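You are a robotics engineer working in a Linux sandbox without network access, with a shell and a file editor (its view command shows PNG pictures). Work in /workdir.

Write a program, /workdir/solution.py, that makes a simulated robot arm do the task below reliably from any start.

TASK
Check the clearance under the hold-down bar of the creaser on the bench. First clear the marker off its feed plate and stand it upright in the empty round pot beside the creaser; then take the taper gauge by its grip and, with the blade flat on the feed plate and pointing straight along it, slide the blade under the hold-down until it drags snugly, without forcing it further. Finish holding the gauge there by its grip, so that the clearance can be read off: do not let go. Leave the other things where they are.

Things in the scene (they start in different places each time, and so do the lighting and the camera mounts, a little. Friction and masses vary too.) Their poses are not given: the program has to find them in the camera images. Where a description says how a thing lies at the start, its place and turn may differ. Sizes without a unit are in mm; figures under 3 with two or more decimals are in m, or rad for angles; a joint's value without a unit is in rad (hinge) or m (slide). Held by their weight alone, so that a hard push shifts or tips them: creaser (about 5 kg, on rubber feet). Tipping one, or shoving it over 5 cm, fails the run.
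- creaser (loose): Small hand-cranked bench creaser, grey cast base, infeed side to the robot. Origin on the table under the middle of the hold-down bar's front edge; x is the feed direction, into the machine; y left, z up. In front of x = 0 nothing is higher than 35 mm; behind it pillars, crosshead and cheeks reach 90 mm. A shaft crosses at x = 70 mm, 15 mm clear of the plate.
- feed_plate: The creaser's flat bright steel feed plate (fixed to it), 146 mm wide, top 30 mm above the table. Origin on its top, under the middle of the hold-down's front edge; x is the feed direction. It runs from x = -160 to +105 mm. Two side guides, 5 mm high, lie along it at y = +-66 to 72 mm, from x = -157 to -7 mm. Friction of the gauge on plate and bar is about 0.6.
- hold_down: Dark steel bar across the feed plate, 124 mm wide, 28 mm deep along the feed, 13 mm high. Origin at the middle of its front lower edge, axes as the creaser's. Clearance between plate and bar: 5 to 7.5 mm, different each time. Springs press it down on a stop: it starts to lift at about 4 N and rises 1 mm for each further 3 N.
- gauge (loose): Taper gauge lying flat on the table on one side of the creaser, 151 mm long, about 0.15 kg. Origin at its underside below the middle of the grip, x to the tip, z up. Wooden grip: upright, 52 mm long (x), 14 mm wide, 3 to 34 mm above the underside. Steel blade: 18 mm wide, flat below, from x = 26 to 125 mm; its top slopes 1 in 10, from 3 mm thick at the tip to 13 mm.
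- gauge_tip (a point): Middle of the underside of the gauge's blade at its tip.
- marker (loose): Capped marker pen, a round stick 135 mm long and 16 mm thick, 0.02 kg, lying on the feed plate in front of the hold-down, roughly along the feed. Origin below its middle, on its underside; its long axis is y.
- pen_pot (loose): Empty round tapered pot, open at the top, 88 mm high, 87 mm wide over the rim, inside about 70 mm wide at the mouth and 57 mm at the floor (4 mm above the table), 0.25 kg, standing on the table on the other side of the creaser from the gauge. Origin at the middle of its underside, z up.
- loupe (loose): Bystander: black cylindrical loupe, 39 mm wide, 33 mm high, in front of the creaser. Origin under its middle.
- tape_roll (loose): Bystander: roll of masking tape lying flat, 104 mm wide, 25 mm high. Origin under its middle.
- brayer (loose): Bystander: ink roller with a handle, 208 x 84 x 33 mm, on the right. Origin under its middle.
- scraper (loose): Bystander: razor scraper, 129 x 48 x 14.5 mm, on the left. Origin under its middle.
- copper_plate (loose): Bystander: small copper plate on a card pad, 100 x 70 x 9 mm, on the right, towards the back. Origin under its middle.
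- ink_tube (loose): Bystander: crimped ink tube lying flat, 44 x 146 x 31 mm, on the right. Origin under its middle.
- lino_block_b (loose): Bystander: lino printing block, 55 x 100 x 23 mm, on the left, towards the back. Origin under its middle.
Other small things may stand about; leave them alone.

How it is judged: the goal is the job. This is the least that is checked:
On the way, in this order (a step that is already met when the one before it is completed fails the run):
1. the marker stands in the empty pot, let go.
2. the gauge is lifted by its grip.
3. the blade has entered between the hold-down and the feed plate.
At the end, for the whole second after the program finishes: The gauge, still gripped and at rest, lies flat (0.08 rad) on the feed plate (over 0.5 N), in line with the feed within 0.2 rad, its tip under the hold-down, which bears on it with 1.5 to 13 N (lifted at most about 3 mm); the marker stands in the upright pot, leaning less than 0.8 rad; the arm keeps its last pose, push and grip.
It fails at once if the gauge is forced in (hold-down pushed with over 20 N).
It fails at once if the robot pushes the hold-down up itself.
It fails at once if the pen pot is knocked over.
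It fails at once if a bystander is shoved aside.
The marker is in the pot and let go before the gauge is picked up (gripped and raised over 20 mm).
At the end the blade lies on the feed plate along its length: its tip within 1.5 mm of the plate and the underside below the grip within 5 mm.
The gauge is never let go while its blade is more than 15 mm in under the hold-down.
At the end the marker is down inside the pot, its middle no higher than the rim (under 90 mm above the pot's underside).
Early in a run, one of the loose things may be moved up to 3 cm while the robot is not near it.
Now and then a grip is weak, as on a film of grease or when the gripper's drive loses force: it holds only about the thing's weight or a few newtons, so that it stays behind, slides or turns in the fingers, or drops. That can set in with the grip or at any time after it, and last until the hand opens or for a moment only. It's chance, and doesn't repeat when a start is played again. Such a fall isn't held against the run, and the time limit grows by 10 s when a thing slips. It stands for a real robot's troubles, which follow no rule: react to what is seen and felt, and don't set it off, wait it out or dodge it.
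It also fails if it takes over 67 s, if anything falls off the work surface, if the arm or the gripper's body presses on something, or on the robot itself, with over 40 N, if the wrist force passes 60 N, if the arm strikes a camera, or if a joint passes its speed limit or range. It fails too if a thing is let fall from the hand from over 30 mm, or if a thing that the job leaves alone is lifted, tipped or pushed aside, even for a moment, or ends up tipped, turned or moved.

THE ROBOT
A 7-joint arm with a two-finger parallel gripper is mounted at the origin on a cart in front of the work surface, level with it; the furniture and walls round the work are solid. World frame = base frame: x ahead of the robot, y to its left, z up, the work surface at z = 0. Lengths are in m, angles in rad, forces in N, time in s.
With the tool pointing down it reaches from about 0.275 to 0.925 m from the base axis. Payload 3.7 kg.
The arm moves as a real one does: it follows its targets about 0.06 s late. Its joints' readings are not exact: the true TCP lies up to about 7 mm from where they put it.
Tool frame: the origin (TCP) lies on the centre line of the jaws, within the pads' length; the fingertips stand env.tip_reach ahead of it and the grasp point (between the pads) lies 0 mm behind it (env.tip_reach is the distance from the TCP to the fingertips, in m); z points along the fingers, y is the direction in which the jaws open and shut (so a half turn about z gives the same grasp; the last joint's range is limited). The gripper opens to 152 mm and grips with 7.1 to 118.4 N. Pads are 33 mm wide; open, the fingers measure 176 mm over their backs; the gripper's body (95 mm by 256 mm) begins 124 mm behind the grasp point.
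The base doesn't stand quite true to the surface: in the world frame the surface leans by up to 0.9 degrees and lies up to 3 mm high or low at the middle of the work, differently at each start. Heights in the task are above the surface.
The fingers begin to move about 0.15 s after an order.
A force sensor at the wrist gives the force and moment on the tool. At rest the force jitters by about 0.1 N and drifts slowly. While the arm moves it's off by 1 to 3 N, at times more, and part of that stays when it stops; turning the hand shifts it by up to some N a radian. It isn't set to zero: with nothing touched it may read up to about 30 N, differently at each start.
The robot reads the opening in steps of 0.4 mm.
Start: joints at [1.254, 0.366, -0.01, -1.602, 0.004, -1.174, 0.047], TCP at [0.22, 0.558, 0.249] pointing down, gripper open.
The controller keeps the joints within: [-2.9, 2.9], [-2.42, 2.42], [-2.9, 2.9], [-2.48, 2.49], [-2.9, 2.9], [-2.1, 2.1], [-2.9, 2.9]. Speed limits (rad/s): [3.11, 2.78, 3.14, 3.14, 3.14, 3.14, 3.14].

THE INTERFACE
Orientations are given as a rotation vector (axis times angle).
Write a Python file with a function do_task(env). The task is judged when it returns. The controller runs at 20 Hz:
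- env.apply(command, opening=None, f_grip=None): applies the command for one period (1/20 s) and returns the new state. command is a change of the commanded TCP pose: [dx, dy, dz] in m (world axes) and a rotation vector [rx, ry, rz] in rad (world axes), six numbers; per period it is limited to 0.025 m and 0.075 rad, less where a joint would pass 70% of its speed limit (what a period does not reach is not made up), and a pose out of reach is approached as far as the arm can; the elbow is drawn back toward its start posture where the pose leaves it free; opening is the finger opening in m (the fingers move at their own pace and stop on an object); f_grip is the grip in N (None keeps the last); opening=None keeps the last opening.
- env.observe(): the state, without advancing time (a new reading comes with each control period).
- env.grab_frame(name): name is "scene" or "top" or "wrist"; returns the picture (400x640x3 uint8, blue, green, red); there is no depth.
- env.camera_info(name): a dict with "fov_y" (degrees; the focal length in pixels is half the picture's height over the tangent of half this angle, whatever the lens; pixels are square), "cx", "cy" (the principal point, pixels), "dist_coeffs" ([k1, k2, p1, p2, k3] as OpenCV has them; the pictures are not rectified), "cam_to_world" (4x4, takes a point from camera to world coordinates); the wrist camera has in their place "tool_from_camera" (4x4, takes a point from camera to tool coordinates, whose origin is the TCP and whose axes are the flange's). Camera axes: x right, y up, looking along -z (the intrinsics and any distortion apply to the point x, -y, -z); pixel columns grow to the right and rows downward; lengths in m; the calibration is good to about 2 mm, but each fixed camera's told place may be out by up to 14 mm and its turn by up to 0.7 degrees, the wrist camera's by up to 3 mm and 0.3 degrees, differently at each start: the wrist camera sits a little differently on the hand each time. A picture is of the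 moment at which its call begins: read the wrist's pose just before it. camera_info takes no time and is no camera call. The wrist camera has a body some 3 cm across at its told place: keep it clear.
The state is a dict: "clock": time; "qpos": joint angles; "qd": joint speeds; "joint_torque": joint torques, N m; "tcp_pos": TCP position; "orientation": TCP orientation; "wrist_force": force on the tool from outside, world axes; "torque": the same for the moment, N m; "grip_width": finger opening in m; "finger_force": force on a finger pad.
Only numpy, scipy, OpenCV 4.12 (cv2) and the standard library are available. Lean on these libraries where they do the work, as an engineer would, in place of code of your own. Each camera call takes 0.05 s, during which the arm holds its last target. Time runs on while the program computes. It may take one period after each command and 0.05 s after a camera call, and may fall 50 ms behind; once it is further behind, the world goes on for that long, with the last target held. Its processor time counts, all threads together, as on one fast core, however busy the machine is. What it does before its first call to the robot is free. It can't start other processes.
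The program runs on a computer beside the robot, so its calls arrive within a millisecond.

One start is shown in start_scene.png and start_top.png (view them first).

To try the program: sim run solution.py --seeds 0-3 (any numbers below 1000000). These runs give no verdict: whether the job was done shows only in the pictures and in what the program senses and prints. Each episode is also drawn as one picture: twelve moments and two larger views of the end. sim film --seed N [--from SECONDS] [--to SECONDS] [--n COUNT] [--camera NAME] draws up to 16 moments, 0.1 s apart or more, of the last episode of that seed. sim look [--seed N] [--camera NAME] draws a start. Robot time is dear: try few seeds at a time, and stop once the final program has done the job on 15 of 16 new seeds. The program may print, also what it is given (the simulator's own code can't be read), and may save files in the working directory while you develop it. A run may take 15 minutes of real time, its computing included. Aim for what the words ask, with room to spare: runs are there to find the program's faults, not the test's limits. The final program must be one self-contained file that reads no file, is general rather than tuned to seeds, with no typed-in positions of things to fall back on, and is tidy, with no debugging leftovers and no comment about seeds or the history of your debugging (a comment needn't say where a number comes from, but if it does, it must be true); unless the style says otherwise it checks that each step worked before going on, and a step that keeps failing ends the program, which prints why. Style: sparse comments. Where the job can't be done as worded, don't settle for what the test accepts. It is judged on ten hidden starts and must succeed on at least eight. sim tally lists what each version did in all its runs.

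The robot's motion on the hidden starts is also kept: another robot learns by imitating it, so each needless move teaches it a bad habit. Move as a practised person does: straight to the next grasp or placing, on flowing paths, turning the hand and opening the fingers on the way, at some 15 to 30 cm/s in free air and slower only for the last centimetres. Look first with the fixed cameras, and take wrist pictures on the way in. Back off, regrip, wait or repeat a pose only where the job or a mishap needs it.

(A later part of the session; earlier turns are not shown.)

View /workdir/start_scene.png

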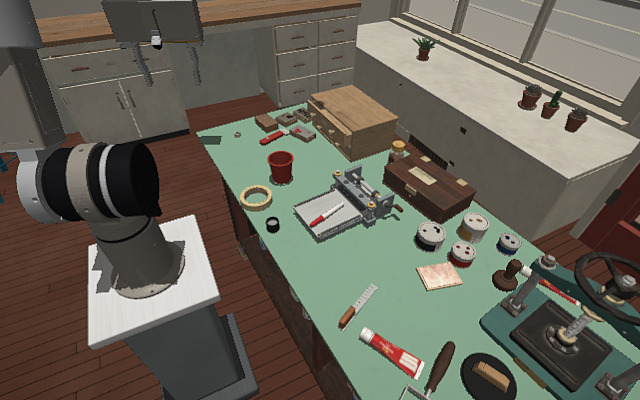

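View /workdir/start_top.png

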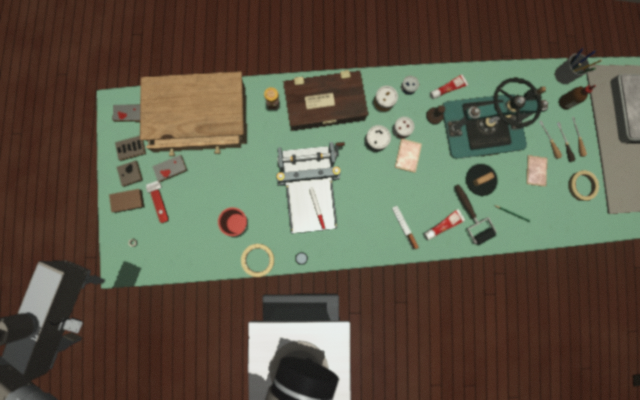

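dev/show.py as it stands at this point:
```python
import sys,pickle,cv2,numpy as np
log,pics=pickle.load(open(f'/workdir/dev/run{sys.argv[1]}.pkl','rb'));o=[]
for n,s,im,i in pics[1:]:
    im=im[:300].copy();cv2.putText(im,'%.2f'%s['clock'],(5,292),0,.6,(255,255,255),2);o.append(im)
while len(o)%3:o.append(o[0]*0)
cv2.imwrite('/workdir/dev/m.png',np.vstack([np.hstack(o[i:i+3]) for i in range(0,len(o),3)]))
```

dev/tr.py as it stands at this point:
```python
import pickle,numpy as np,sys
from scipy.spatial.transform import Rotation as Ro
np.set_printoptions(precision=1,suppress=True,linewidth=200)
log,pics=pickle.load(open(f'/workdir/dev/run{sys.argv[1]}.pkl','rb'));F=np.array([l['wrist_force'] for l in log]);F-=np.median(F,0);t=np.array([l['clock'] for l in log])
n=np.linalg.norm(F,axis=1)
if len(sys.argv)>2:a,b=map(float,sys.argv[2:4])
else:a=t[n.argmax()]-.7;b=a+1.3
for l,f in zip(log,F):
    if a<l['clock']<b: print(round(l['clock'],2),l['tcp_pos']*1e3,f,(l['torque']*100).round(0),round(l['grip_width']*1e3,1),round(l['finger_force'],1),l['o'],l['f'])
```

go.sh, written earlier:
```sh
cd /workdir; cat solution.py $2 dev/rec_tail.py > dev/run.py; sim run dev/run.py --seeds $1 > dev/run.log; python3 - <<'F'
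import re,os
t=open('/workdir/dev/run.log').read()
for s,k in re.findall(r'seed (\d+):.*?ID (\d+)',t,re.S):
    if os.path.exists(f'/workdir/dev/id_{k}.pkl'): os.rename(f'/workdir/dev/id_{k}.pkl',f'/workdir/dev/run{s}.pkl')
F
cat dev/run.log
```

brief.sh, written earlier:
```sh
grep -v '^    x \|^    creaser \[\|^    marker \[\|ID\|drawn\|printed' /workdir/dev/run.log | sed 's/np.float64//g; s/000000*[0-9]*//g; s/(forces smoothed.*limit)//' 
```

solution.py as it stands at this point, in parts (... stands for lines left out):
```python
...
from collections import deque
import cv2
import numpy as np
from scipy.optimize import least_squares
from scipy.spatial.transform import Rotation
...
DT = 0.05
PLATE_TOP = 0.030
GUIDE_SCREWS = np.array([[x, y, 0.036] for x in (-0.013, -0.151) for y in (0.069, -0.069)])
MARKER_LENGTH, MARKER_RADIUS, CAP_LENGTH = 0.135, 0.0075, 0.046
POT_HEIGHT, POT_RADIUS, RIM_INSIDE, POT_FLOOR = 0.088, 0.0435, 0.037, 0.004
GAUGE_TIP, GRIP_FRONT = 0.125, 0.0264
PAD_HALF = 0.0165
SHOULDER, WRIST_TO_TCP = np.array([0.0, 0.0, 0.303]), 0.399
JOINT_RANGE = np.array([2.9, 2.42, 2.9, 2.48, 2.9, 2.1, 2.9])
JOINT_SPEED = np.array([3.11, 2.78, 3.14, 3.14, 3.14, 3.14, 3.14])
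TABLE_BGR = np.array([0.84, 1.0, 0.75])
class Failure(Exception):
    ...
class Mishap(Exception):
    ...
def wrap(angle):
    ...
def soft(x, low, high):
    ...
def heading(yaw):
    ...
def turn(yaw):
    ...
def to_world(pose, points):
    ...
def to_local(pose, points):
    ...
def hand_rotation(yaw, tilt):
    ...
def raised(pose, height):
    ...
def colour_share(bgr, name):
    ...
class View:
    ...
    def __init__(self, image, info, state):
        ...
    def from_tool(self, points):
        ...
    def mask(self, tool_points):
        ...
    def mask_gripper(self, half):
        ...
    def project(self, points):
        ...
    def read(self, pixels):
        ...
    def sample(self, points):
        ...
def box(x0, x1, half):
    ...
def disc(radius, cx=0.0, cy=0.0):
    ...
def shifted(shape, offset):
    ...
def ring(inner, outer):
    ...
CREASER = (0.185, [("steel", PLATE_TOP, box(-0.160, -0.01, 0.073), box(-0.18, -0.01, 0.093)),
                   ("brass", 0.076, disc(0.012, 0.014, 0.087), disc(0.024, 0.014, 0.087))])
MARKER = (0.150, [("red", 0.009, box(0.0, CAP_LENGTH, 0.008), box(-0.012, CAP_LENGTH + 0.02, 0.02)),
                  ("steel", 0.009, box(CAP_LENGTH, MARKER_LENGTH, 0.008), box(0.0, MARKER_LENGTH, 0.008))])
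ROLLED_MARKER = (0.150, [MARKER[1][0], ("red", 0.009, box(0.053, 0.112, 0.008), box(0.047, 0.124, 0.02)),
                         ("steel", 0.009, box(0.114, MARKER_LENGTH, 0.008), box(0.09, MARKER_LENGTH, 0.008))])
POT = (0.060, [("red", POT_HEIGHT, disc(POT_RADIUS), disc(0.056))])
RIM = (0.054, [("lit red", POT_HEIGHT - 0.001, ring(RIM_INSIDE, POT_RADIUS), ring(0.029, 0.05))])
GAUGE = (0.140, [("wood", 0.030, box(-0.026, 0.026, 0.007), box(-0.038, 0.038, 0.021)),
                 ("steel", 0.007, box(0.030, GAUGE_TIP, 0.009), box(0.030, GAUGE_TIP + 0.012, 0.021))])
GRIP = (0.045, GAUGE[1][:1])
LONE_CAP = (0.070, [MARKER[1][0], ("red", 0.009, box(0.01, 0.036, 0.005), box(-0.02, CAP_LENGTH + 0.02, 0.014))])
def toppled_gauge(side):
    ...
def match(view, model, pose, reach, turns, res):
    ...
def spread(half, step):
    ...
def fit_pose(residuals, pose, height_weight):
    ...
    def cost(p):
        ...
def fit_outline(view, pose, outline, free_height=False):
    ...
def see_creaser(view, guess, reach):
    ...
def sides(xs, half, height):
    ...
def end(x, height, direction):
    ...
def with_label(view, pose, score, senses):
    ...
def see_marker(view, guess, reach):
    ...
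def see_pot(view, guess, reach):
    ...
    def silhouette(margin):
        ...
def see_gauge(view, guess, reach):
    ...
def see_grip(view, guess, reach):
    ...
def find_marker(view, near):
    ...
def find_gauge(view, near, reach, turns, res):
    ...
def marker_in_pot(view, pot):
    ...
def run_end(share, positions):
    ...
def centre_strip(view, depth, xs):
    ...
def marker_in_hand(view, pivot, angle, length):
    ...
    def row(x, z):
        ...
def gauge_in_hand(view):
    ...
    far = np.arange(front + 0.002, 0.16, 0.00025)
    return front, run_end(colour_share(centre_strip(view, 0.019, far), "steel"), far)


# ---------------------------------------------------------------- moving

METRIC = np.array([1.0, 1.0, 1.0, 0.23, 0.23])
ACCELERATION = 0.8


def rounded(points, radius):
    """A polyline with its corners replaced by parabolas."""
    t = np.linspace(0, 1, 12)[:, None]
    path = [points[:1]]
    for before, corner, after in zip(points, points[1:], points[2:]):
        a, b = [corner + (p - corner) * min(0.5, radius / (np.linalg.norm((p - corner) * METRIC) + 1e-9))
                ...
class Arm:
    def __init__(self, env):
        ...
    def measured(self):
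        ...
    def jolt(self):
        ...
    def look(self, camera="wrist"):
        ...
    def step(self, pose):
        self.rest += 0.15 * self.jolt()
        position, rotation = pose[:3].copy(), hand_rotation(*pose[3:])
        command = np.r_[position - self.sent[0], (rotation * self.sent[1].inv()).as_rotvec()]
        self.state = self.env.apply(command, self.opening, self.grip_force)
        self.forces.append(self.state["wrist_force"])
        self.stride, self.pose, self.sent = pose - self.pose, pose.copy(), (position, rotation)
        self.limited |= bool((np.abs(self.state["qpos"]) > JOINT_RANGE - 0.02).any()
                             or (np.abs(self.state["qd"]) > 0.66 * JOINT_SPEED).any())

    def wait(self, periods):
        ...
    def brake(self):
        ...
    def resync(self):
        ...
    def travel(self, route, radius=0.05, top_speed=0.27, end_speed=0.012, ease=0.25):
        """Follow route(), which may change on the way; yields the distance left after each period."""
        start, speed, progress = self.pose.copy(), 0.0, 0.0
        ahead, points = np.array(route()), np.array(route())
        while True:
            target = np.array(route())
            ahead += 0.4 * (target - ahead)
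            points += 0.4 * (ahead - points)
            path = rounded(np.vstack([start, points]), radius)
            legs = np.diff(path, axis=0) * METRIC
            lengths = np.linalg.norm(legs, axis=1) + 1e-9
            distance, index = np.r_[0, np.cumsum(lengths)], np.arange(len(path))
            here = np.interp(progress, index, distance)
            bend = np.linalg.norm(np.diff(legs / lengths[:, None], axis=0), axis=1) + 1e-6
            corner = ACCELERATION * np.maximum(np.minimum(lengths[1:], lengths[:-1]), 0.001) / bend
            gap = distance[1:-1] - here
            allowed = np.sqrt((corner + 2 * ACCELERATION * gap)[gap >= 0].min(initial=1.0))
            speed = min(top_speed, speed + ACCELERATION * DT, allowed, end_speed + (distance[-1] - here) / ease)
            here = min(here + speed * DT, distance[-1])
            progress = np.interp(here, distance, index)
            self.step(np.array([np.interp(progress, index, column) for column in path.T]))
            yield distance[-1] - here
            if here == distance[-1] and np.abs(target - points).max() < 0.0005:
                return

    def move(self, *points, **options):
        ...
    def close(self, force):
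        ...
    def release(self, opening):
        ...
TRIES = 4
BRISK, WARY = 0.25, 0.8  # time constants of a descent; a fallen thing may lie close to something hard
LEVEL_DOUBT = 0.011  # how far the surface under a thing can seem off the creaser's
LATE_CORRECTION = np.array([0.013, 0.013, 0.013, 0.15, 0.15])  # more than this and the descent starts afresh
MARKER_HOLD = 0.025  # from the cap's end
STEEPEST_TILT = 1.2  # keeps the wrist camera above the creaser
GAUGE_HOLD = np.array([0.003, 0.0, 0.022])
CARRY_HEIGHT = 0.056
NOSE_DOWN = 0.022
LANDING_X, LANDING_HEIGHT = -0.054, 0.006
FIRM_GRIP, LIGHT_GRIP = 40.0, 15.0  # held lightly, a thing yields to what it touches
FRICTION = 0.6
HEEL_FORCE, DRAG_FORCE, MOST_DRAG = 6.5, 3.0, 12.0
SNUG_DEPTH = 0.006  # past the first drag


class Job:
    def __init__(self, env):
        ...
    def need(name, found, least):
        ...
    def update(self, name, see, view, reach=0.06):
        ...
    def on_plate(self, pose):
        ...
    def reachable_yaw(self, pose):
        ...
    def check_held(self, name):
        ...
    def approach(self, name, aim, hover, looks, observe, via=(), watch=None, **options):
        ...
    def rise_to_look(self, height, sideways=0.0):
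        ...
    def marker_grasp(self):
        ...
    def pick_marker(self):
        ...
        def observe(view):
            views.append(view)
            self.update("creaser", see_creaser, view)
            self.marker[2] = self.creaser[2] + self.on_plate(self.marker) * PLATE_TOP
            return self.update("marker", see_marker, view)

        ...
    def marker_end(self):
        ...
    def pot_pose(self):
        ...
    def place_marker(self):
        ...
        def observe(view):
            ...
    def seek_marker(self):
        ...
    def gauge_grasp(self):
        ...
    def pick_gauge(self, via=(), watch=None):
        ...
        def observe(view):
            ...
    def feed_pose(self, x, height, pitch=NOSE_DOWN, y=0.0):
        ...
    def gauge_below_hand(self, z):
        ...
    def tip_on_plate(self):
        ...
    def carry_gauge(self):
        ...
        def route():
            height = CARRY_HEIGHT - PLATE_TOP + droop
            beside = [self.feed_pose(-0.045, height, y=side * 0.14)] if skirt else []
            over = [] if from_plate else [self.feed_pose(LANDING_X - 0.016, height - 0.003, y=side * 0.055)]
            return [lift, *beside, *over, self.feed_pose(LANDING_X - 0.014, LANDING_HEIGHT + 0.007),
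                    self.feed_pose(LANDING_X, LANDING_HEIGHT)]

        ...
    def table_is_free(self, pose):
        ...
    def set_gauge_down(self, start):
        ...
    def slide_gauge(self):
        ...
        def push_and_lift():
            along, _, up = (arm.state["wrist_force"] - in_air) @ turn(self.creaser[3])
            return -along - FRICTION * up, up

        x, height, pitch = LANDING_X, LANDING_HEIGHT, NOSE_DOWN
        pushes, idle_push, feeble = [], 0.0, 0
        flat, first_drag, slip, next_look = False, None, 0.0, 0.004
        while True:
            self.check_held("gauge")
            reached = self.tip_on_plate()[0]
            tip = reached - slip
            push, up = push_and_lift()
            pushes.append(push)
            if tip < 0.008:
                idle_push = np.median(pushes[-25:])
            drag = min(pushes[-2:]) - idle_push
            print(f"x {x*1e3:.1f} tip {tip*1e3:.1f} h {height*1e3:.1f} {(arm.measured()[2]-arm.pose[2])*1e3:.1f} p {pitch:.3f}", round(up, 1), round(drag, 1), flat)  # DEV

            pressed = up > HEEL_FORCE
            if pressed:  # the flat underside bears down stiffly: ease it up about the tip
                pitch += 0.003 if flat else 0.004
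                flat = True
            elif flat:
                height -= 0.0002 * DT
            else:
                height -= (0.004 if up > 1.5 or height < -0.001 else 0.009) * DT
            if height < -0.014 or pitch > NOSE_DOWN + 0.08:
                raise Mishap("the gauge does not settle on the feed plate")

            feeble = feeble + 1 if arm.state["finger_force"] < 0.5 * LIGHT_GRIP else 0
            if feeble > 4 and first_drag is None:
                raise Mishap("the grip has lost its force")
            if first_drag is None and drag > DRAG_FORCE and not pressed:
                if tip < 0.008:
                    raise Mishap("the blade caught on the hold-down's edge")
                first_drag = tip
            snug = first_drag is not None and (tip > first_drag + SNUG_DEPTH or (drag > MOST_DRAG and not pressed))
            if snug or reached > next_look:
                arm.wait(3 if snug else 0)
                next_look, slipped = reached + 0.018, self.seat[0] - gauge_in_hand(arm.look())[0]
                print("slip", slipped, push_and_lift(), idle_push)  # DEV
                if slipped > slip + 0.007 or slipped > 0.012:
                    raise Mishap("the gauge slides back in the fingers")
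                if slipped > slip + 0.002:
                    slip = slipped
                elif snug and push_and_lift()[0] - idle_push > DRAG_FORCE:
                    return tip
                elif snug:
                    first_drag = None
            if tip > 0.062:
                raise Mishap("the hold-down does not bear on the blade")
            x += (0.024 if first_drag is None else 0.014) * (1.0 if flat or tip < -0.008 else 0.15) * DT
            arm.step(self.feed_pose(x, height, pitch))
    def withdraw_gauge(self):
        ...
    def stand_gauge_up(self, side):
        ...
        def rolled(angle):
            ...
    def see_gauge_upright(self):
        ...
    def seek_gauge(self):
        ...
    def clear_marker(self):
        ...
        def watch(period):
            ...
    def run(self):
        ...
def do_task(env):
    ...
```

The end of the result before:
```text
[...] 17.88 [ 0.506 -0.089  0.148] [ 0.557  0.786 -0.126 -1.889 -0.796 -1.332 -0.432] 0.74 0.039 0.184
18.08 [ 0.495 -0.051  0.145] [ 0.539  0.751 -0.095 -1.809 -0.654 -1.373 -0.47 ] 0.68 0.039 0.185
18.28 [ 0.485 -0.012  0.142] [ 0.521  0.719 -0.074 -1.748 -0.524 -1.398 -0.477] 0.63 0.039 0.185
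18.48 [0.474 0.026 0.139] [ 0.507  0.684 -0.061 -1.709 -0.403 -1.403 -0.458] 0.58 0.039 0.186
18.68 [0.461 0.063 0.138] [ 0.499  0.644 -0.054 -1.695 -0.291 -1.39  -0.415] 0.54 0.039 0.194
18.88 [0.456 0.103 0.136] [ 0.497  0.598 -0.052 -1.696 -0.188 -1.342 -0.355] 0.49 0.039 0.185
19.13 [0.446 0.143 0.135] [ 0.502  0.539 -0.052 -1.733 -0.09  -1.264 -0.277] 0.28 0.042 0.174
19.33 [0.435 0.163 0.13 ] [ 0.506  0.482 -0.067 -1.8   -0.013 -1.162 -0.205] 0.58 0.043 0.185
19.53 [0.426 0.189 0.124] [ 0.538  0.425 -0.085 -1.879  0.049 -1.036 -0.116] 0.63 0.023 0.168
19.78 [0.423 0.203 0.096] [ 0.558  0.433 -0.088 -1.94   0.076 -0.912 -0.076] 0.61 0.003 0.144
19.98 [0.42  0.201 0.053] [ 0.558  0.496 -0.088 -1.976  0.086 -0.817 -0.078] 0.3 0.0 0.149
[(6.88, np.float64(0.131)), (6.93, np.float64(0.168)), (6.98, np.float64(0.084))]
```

```bash
cd /workdir && cat > /tmp/e6.py <<'EOF'
exec(open('dev/ed.py').read())
rep('''        position, rotation = pose[:3].copy(), hand_rotation(*pose[3:])
        command = np.r_[position - self.sent[0], (rotation * self.sent[1].inv()).as_rotvec()]
''','''        command = np.r_[pose[:3] - self.sent[0], (hand_rotation(*pose[3:]) * self.sent[1].inv()).as_rotvec()]
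        command /= max(1.0, np.linalg.norm(command[:3]) / MOST_SHIFT, np.linalg.norm(command[3:]) / MOST_TURN)
        self.sent = self.sent[0] + command[:3], Rotation.from_rotvec(command[3:]) * self.sent[1]
''')
rep('''        self.stride, self.pose, self.sent = pose - self.pose, pose.copy(), (position, rotation)
''','''        self.stride, self.pose = pose - self.pose, pose.copy()
''')
rep('''ACCELERATION = 0.8
''','''ACCELERATION = 0.8
MOST_SHIFT, MOST_TURN = 0.024, 0.072  # per period
''')
rep('''            points += 0.4 * (ahead - points)
''','''            change = 0.4 * (ahead - points)
            points += change / max(1.0, np.linalg.norm(change * METRIC, axis=1).max() / MOST_SHIFT * 2)
''')
rep('''            self.update("creaser", see_creaser, view)
''','''            if self.on_plate(self.marker):
                self.update("creaser", see_creaser, view)
''')
rep("LANDING_X, LANDING_HEIGHT = -0.054, 0.006","LANDING_X, LANDING_HEIGHT = -0.040, 0.005")
rep("self.feed_pose(LANDING_X - 0.016, height - 0.003","self.feed_pose(LANDING_X - 0.008, height - 0.003")
rep("self.feed_pose(LANDING_X - 0.014, LANDING_HEIGHT + 0.007)","self.feed_pose(LANDING_X - 0.008, LANDING_HEIGHT + 0.008)")
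rep('''            x += (0.024 if first_drag is None else 0.014) * (1.0 if flat or tip < -0.008 else 0.15) * DT
''','''            if flat:
                x += (0.024 if first_drag is None else 0.014) * DT
            else:
                x += (0.02 if tip < -0.008 else 0.003) * DT
''')
save()
EOF
python3 /tmp/e6.py; cat > dev/piv.py <<'EOF'

_g=Job.marker_grasp;_p=Job.pick_marker
def _grasp(self):
    p=_g(self);t=0.7
    p[2]=self.marker[2]+self.tip_reach*np.cos(t)+PAD_HALF*np.sin(t)+0.001;p[4]=t;return p
def _pick(self):
    _p(self);self.angle=0.22
Job.marker_grasp=_grasp;Job.pick_marker=_pick
EOF
bash dev/go.sh 0 dev/piv.py >/dev/null; bash dev/brief.sh | grep -v "dz\|holdx" | cut -c1-220; grep '^    x ' dev/run.log | awk 'NR%3==0'; python3 dev/show.py 0
```

View /workdir/dev/m.png

```text
seed 0: ran (17.51 s, 0.11 s of it while the program computed)
  peaks : {'wrist_N': 18.08, 'joint_speed': 0.7}
    redo True True [-0.0016  0.002  -0.001  -0.06    0.    ]
    pot None 4.86
    width 0.000388 [ 0.0094  0.0117  0.0211 -0.0033 -0.0187]
    At 5.4 s: the fingers missed the marker.
    redo True True [-0.0005  0.0008  0.0002  0.0139  0.    ]
    touch 0.0005773209270768104
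    pot None 8.56
    width 0.000388 [ 0.0099  0.0124  0.0064  0.0099 -0.0149]
    At 9.1 s: the fingers missed the marker.
    redo True True [-0.0006  0.0005  0.0003 -0.0126  0.    ]
    pot None 12.11
    width 0.000388 [ 0.0178  0.0127  0.0135 -0.0027 -0.0234]
    At 12.6 s: the fingers missed the marker.
    redo True True [-0.0011  0.0011  0.0009 -0.0659  0.    ]
    redo True False [ 0.0031 -0.001   0.0005  0.2     0.    ]
    redo True True [-0.0032  0.0001 -0.001  -0.1316  0.    ]
    At 16.2 s: cannot line up with the marker.
    Stopped: cannot line up with the marker, after 4 tries.
1 run
```

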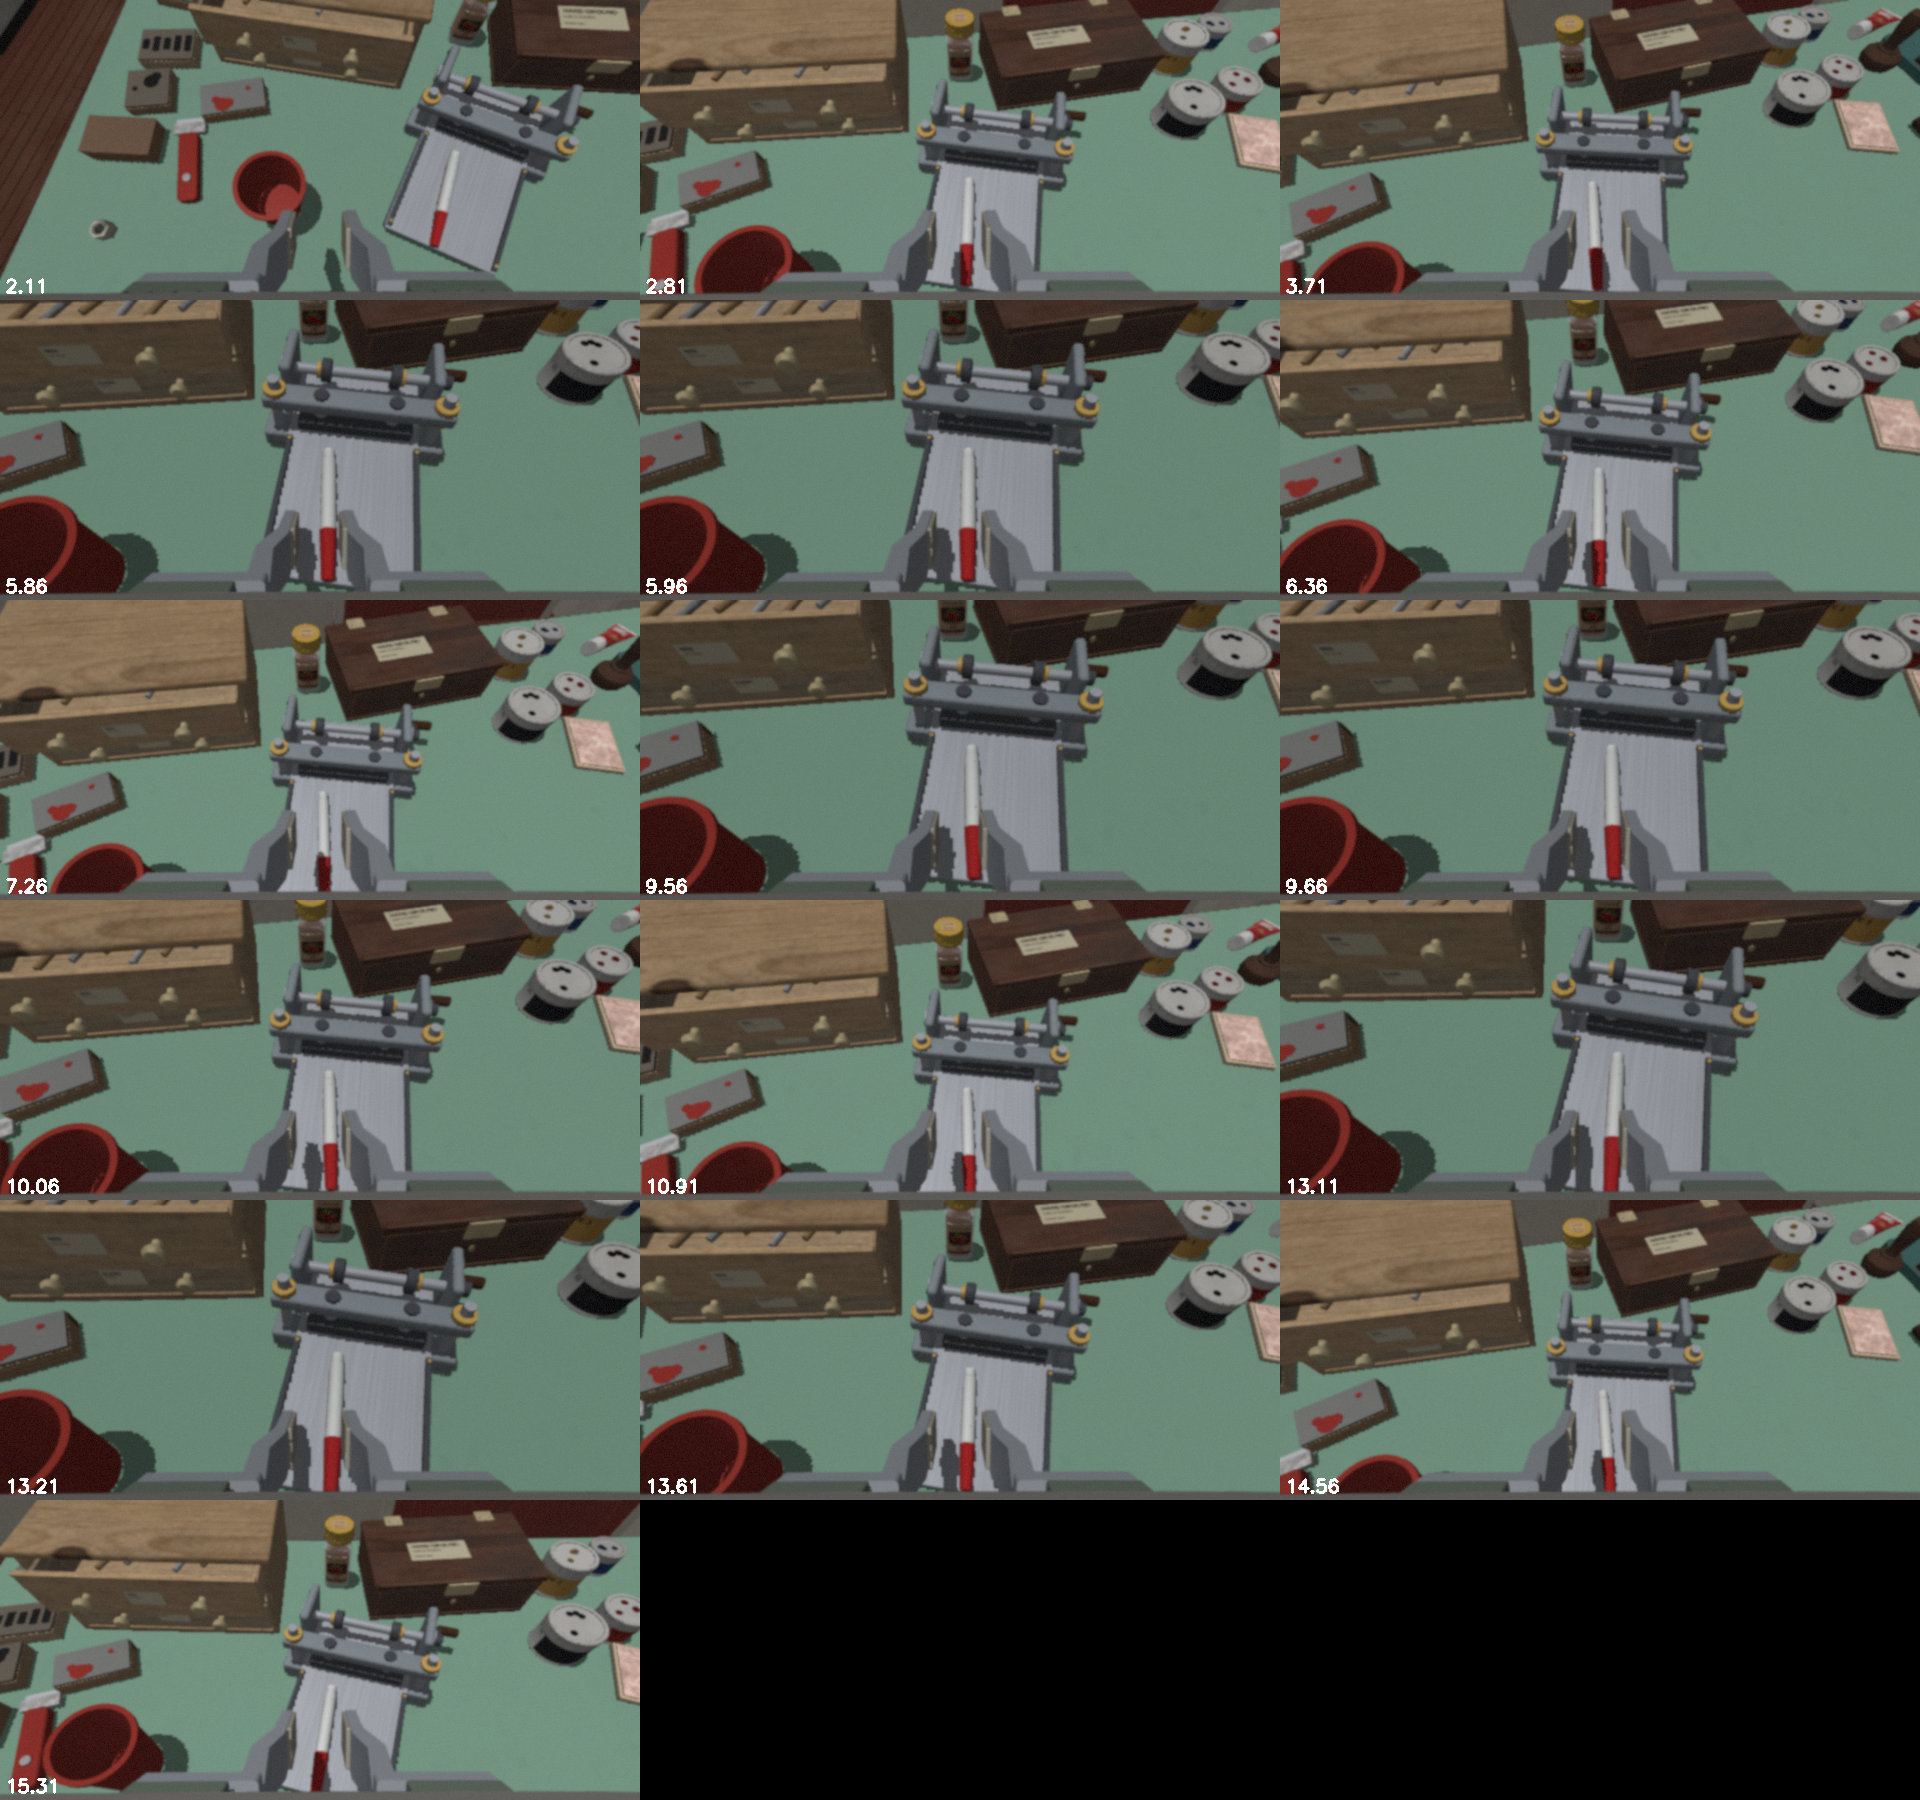

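```bash
cd /workdir && sed -i 's/t=0.7/t=0.45/; s/self.angle=0.22/self.angle=0.05/' dev/piv.py; bash dev/go.sh 0 dev/piv.py >/dev/null; bash dev/brief.sh | grep -v "dz\|holdx" | cut -c1-220; grep '^    x ' dev/run.log | awk 'NR%3==0'
```

```text
seed 0: ran (20.91 s, 0.16 s of it while the program computed)
  peaks : {'wrist_N': 12.34, 'joint_speed': 0.45}
    pot [ 0.4878  0.3024  0.0032 -1.5662] 3.76
    width 0.013192 [-0.0005  0.      0.      0.0007  0.0019]
    in hand 0.05 0.11
    pot [ 0.4981  0.3173  0.0088 -1.0859] 5.71
    in hand 0.5 0.111
    pot [ 0.4987  0.319   0.008  -1.2159] 6.26
    in hand 0.5 0.111
    pot [ 0.4992  0.3191  0.0089 -1.4895] 6.81
    gauge [ 0.4584 -0.3187  0.0001 -0.5656] 10.76
    gauge [ 0.4557 -0.3201 -0.0045 -0.5578] 11.36
    width 0.013968 seat ((0.02375), (0.1225)) [0.0026 0.0004 0.023 ]
    seat 0.02375 0.1225 0.0 False
    seat 0.02375 0.1225 0.0 False
    seat 0.02375 0.1225 0.0 False
    slip -0.00025 ((0.07337756978973203), (0.5699155693063087)) -0.38358384489478314
    slip -0.00025 ((1.1250229067614987), (-0.3927586725392196)) -0.38358384489478314
    slip 0.00025 ((7.0213958254751585), (6.3451431610912365)) -0.38358384489478314
    The gauge drags snugly with its tip 30 mm in.
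1 run
    x -38.0 tip -39.0 h 4.1 0.6 p 0.022 0.0 -0.2 False
    x -35.0 tip -35.6 h 2.8 1.5 p 0.022 -0.2 -0.1 False
    x -32.0 tip -32.8 h 1.4 1.3 p 0.022 0.2 -0.6 False
    x -29.0 tip -30.0 h 0.1 1.2 p 0.022 -0.5 0.1 False
    x -26.0 tip -26.5 h -1.3 1.2 p 0.022 0.1 0.0 False
    x -23.0 tip -23.2 h -1.9 0.8 p 0.022 -0.4 0.1 False
    x -20.0 tip -19.4 h -2.5 0.9 p 0.022 -0.1 -0.0 False
    x -17.0 tip -16.0 h -3.1 0.9 p 0.022 -0.1 -0.0 False
    x -14.0 tip -14.1 h -3.7 0.9 p 0.022 -0.4 0.1 False
    x -11.0 tip -11.7 h -4.3 1.0 p 0.022 2.3 0.2 False
    x -8.0 tip -8.9 h -4.9 1.0 p 0.022 2.2 -0.4 False
    x -5.8 tip -6.2 h -5.5 0.9 p 0.022 2.7 -1.0 False
    x -5.4 tip -5.5 h -6.1 0.9 p 0.022 1.8 -0.6 False
    x -4.9 tip -5.0 h -6.7 1.0 p 0.022 2.0 -0.4 False
    x -2.4 tip -4.3 h -6.9 0.5 p 0.029 0.5 -0.2 True
    x 1.2 tip 0.0 h -6.9 0.7 p 0.029 1.8 -0.0 True
    x 4.8 tip 2.7 h -7.0 0.5 p 0.029 1.8 0.7 True
    x 8.4 tip 7.1 h -7.0 0.6 p 0.029 -0.1 0.4 True
    x 12.0 tip 11.1 h -7.0 0.8 p 0.029 -0.6 0.5 True
    x 15.6 tip 14.6 h -7.0 0.7 p 0.029 -0.1 0.2 True
    x 19.2 tip 18.2 h -7.1 0.7 p 0.029 -0.3 0.2 True
    x 22.8 tip 21.8 h -7.1 0.7 p 0.029 -0.6 0.6 True
    x 26.4 tip 23.9 h -7.1 0.5 p 0.029 2.9 3.3 True
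    x 28.5 tip 25.1 h -7.2 0.3 p 0.029 7.4 4.9 True
    x 30.6 tip 27.3 h -7.2 0.3 p 0.032 0.2 6.6 True
    x 32.7 tip 28.6 h -7.2 0.1 p 0.032 2.8 7.9 True
    x 34.8 tip 30.3 h -7.2 0.1 p 0.032 3.2 8.9 True
```

```bash
cd /workdir && bash dev/go.sh 16-19 >/dev/null; bash dev/brief.sh | grep -v "holdx\|dz marker\|dz creaser\|dz pot\|slip \|in hand" | cut -c1-160; python3 - <<'EOF'
import re
t=open('/workdir/dev/run.log').read()
for blk in t.split('seed ')[1:]:
    rows=[l.split() for l in blk.split('\n') if l.startswith('    x ')]
    if not rows: continue
    touch=next((r for r in rows if float(r[9])>1.5),None); flat=next((r for r in rows if r[-1]=='True'),None)
    print(blk[:3],'touch',touch[3],touch[5],'flat',flat[3],flat[5],'end',rows[-1][3:],len(rows), 'maxup',max(float(r[9]) for r in rows))
EOF
ls -t pics | head -4
```

```text
seed 16: ran (21.17 s, 0.17 s of it while the program computed)
  peaks : {'wrist_N': 11.4, 'joint_speed': 0.38}
    pot None 3.92
    width 0.01358 [ 0.0001  0.0012  0.0003 -0.004   0.0015]
    pot [ 0.5205 -0.3394  0.0076  1.2575] 6.08
    pot [ 0.5214 -0.3379  0.0091  1.3244] 6.58
    pot [ 0.5222 -0.3386  0.0082  1.5158] 7.12
    dz gauge 0.0002
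    gauge [0.34   0.3709 0.0001 0.4435] 11.43
    dz gauge -0.0022
    gauge [ 0.3391  0.369  -0.0023  0.465 ] 12.07
    width 0.013968 seat ((0.0235), (0.12225)) [0.0029 0.0011 0.0228]
    seat 0.02375 0.12225 0.0 False
    seat 0.02375 0.1225 0.0 False
    seat 0.02375 0.1225 0.0 False
    The gauge drags snugly with its tip 34 mm in.
seed 17: ran (20.58 s, 0.28 s of it while the program computed)
  peaks : {'wrist_N': 13.08, 'joint_speed': 0.4}
    pot [ 0.5245 -0.3357 -0.0003  1.9003] 4.09
    width 0.013192 [-0.0001  0.0006 -0.0003 -0.001  -0.0003]
    pot [ 0.5259 -0.3373 -0.0035  1.1339] 6.09
    pot [ 0.526  -0.3391 -0.0056  1.2832] 6.64
    pot [ 0.527  -0.3366 -0.0037  1.5598] 7.19
    dz gauge -0.0
    gauge [0.5267 0.2366 0.0001 0.1783] 11.09
    dz gauge 0.0019
    gauge [0.5267 0.2328 0.002  0.2256] 11.74
    width 0.013968 seat ((0.02325), (0.1225)) [0.0031 0.0011 0.0225]
    seat 0.02325 0.1225 0.0 False
    seat 0.02325 0.1225 0.0 False
    The gauge drags snugly with its tip 39 mm in.
seed 18: ran (24.06 s, 0.11 s of it while the program computed)
  peaks : {'wrist_N': 20.58, 'joint_speed': 0.33}
    pot [ 0.4509 -0.3322 -0.0005  1.7564] 4.06
    width 0.013192 [0.0004 0.0004 0.0009 0.0002 0.0019]
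    At 4.7 s: the marker is not in the fingers.
    pot [ 0.4509 -0.331   0.0007  1.6486] 6.71
    width 0.012416 [0.0004 0.0005 0.0009 0.0002 0.0017]
    pot [ 0.4539 -0.3327  0.0026  1.1231] 8.66
    pot [ 0.4554 -0.3328  0.0031  1.1679] 9.21
    pot [ 0.457  -0.3308  0.0041  1.4042] 9.76
    dz gauge -0.0007
    gauge [0.5393 0.2311 0.0001 0.0297] 13.81
    dz gauge -0.0004
    gauge [0.5375 0.2319 0.0004 0.0238] 14.41
    width 0.013968 seat ((0.023), (0.12225)) [0.0034 0.0008 0.022 ]
    seat 0.02275 0.12225 0.0 False
    seat 0.02275 0.12225 0.0 False
    seat 0.023 0.12225 0.0 False
    The gauge drags snugly with its tip 44 mm in.
seed 19: ran (20.71 s, 0.21 s of it while the program computed)
  peaks : {'wrist_N': 23.85, 'joint_speed': 0.44}
    pot None 3.76
    width 0.013968 [-0.0001  0.0008  0.0003 -0.0029  0.0007]
    pot [ 0.5125 -0.3165 -0.0071  1.1071] 6.06
    pot [ 0.5134 -0.3174 -0.0062  1.2191] 6.56
    pot [ 0.5156 -0.3104 -0.0017  1.5515] 7.16
    dz gauge 0.003
    gauge [ 0.4331  0.2847  0.0001 -0.4497] 11.46
    dz gauge -0.0001
    gauge [ 0.4318  0.2817 -0.003  -0.4382] 12.11
    width 0.013968 seat ((0.02375), (0.12325)) [0.0026 0.0004 0.0219]
    seat 0.0235 0.12325 0.0 False
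    seat 0.0235 0.12325 0.0 False
    The gauge drags snugly with its tip 39 mm in.
4 run
16: touch -16.4 -3.1 flat -6.3 -5.5 end ['34.1', 'h', '-5.9', '0.0', 'p', '0.032', '2.2', '7.5', 'True'] 78 maxup 10.0
17: touch -17.2 -2.9 flat -11.1 -4.5 end ['38.7', 'h', '-4.9', '-0.0', 'p', '0.035', '2.1', '7.0', 'True'] 78 maxup 13.9
18: touch -12.4 -3.9 flat -6.2 -5.7 end ['43.8', 'h', '-6.1', '0.2', 'p', '0.035', '1.8', '6.6', 'True'] 86 maxup 14.6
19: touch -17.2 -2.9 flat -11.2 -4.5 end ['39.2', 'h', '-4.9', '-0.1', 'p', '0.035', '3.4', '7.6', 'True'] 80 maxup 13.8
film_51_19.png
film_51_18.png
film_51_17.png
film_51_16.png
```

```bash
cd /workdir && python3 dev/tr.py 18 4.0 4.9 | cut -c1-150; python3 dev/tr.py 18 6.8 7.6 | cut -c1-150; python3 - <<'EOF'
import pickle,numpy as np,cv2
from scipy.spatial.transform import Rotation as R
np.set_printoptions(precision=4,suppress=True,linewidth=200)
log,pics=pickle.load(open('dev/run18.pkl','rb'))
for l in log:
    if 4.4<l['clock']<4.9: print(round(l['clock'],2),l['cmd'][:3]*1e3,np.array(l['qpos']),np.arcsin(R.from_rotvec(l['orientation']).as_matrix()[2,0]))
EOF
grep -A14 'seed 18' dev/run.log | head -24; sim film --seed 18 --from 4.2 --to 4.8 --n 6 --camera wrist
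```

```text
4.01 [378.9 -82.1  46.7] [ 0.4 -0.   0.3] [ 5. 38. 26.] 38.0 0.0 0.038 None
4.06 [378.8 -82.   46.1] [ 0.1  0.4 -0.1] [ 4. 38. 26.] 38.0 0.0 0.038 None
4.11 [378.7 -81.9  45.7] [ 0.5  0.4 -0.1] [ 3. 38. 24.] 38.0 0.0 0.0 15.0
4.16 [378.7 -81.9  45.6] [0.5 0.2 0. ] [ 3. 37. 26.] 38.0 0.0 0.0 15.0
4.21 [378.7 -81.9  45.6] [ 0.4  0.2 -0. ] [ 4. 36. 25.] 38.0 0.0 0.0 15.0
4.26 [378.7 -81.9  45.6] [ 0.4 -0.1 -0.2] [ 1. 37. 26.] 33.0 0.0 0.0 15.0
4.31 [378.7 -81.8  45.6] [ 0.3 -0.1 -0.1] [ 2. 37. 25.] 24.1 0.0 0.0 15.0
4.36 [378.7 -81.8  45.6] [0.1 0.7 1.5] [22. 29. 41.] 13.6 14.3 0.0 15.0
4.41 [378.7 -81.8  45.7] [-2.2  1.5 12. ] [43. 51. 42.] 13.2 15.9 0.0 15.0
4.46 [378.7 -81.8  45.7] [-2.1  1.4 11.9] [41. 48. 39.] 13.2 15.9 0.0 15.0
4.51 [378.6 -81.8  45.7] [ 2.8 -0.3  5.4] [ -2. -23.  31.] 13.2 14.9 0.0 15.0
4.56 [375.5 -81.1  46.5] [ 1.1  0.5 -2.6] [ 4. 32. 27.] 13.2 14.2 0.0 15.0
4.61 [371.5 -80.7  49.9] [-0.9  1.3 -2.3] [ 9. 58. 26.] 13.2 14.2 0.0 15.0
4.66 [370.  -80.9  56.8] [-0.3  0.2 -3.1] [ 5. 49. 25.] 13.2 14.2 0.0 15.0
4.71 [370.1 -81.3  66.4] [-0.  -0.4 -2.3] [ 1. 37. 25.] 6.6 0.0 0.0 15.0
4.76 [371.  -81.5  77.7] [-0.3 -0.8  1.2] [ 8. 34. 26.] 2.3 0.0 0.0 15.0
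4.81 [373.  -81.9  86.8] [ 0.7 -0.7  3.3] [-1. 22. 26.] 0.8 0.0 0.0 15.0
4.86 [374.3 -81.8  92. ] [0.7 0.  2.6] [ 1. 30. 25.] 0.4 0.0 0.0 15.0
6.81 [371.5 -81.   46.8] [0.5 0.2 0.4] [ 4. 33. 26.] 38.0 0.0 0.0 15.0
6.86 [371.5 -81.   46.8] [ 0.3 -0.   0.2] [ 4. 33. 24.] 38.0 0.0 0.0 15.0
6.91 [371.5 -81.   46.8] [0.4 0.1 0.1] [ 3. 34. 24.] 33.0 0.0 0.0 15.0
6.96 [371.5 -81.   46.8] [0.2 0.1 0. ] [ 4. 34. 25.] 24.1 0.0 0.0 15.0
7.01 [371.4 -81.   46.8] [ 0.2 -0.1  0.2] [ 5. 32. 26.] 13.6 3.1 0.0 15.0
7.06 [371.4 -81.   46.8] [-2.8  2.7 12.5] [78. 76. 41.] 12.4 16.2 0.0 15.0
7.11 [371.4 -81.   46.8] [-2.9  2.7 12.5] [72. 74. 39.] 12.4 16.2 0.0 15.0
7.16 [371.4 -81.   46.8] [-2.9  2.7 12.6] [73. 76. 40.] 12.4 16.2 0.0 15.0
7.21 [371.3 -80.9  46.8] [ 2.2 -0.5  7. ] [ -7. -29.  30.] 12.4 15.2 0.0 15.0
7.26 [368.4 -80.3  47.6] [ 1.  -0.6 -2. ] [ 4. 23. 26.] 12.4 14.1 0.0 15.0
7.31 [364.2 -79.8  51.1] [-1.6 -0.8 -3.4] [10. 53. 25.] 12.4 14.1 0.0 15.0
7.36 [362.7 -80.   57.9] [ 0.5  0.1 -3.3] [ 5. 45. 26.] 12.4 14.1 0.0 15.0
7.41 [362.7 -80.3  67.4] [ 0.7  0.8 -2.5] [ 4. 36. 26.] 12.4 14.1 0.0 15.0
7.46 [363.1 -80.5  79.2] [ 0.8  0.8 -0.6] [ 3. 32. 26.] 12.4 14.1 0.0 15.0
7.51 [363.7 -80.6  92.6] [0.3 0.6 1.3] [ 9. 33. 27.] 12.4 14.1 0.0 15.0
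7.56 [364.6 -80.8 105.8] [0.  0.5 1.1] [12. 35. 26.] 12.4 14.1 0.0 15.0
4.41 [0. 0. 0.] [ 0.1828  0.3535 -0.388  -2.3389  0.4161 -0.3481 -0.4293] 0.15185206096181336
4.46 [0. 0. 2.] [ 0.1829  0.3535 -0.388  -2.3389  0.4161 -0.3481 -0.4293] 0.15185383001636624
4.51 [0. 0. 4.] [ 0.1842  0.3536 -0.389  -2.3388  0.4161 -0.3483 -0.4268] 0.15179645787771523
4.56 [0. 0. 6.] [ 0.192   0.3521 -0.3964 -2.3389  0.4107 -0.3567 -0.4157] 0.14546269137085774
4.61 [0. 0. 8.] [ 0.2072  0.3458 -0.4119 -2.3359  0.3962 -0.3758 -0.3996] 0.13655478755763956
4.66 [ 0.  0. 10.] [ 0.2289  0.3339 -0.4336 -2.3288  0.3769 -0.3988 -0.3782] 0.1332358161621215
4.71 [ 0.  0. 12.] [ 0.2559  0.3171 -0.4595 -2.3183  0.3525 -0.4265 -0.3511] 0.13299365517063438
4.76 [0. 0. 6.] [ 0.2855  0.2966 -0.4868 -2.3061  0.3263 -0.4561 -0.3231] 0.13535500268986203
4.81 [0. 0. 3.] [ 0.3063  0.2791 -0.5057 -2.2975  0.3089 -0.4746 -0.3048] 0.14203944871102356
4.86 [0.  0.  1.5] [ 0.3167  0.2683 -0.5143 -2.2928  0.2982 -0.4847 -0.2935] 0.14632694642805383
seed 18: ran (24.06 s, 0.11 s of it while the program computed)
  peaks (forces smoothed over 0.04 s; joint_speed as a share of its limit): {'wrist_N': 20.58, 'joint_speed': 0.33}
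  printed:
    dz creaser 0.0022
    creaser [ 0.5107 -0.1092  0.0022 -0.1684] 2.36
    dz marker 0.0
    marker [ 0.3533 -0.0837  0.0322 -0.1227] 2.36
    dz creaser -0.0028
    creaser [ 0.511  -0.1055 -0.0006 -0.1673] 3.11
    dz marker -0.0
    marker [ 0.3535 -0.0791  0.0294 -0.1273] 3.11
    dz pot 0.0001
    pot [ 0.4509 -0.3322 -0.0005  1.7564] 4.06
    width 0.013192 [0.0004 0.0004 0.0009 0.0002 0.0019]
    At 4.7 s: the marker is not in the fingers.
--
seed 18 drawn, picture: /workdir/pics/film_51_18.png
seed 19 drawn, picture: /workdir/pics/film_51_19.png
4 run
picture: /workdir/pics/part_8_18.png
```

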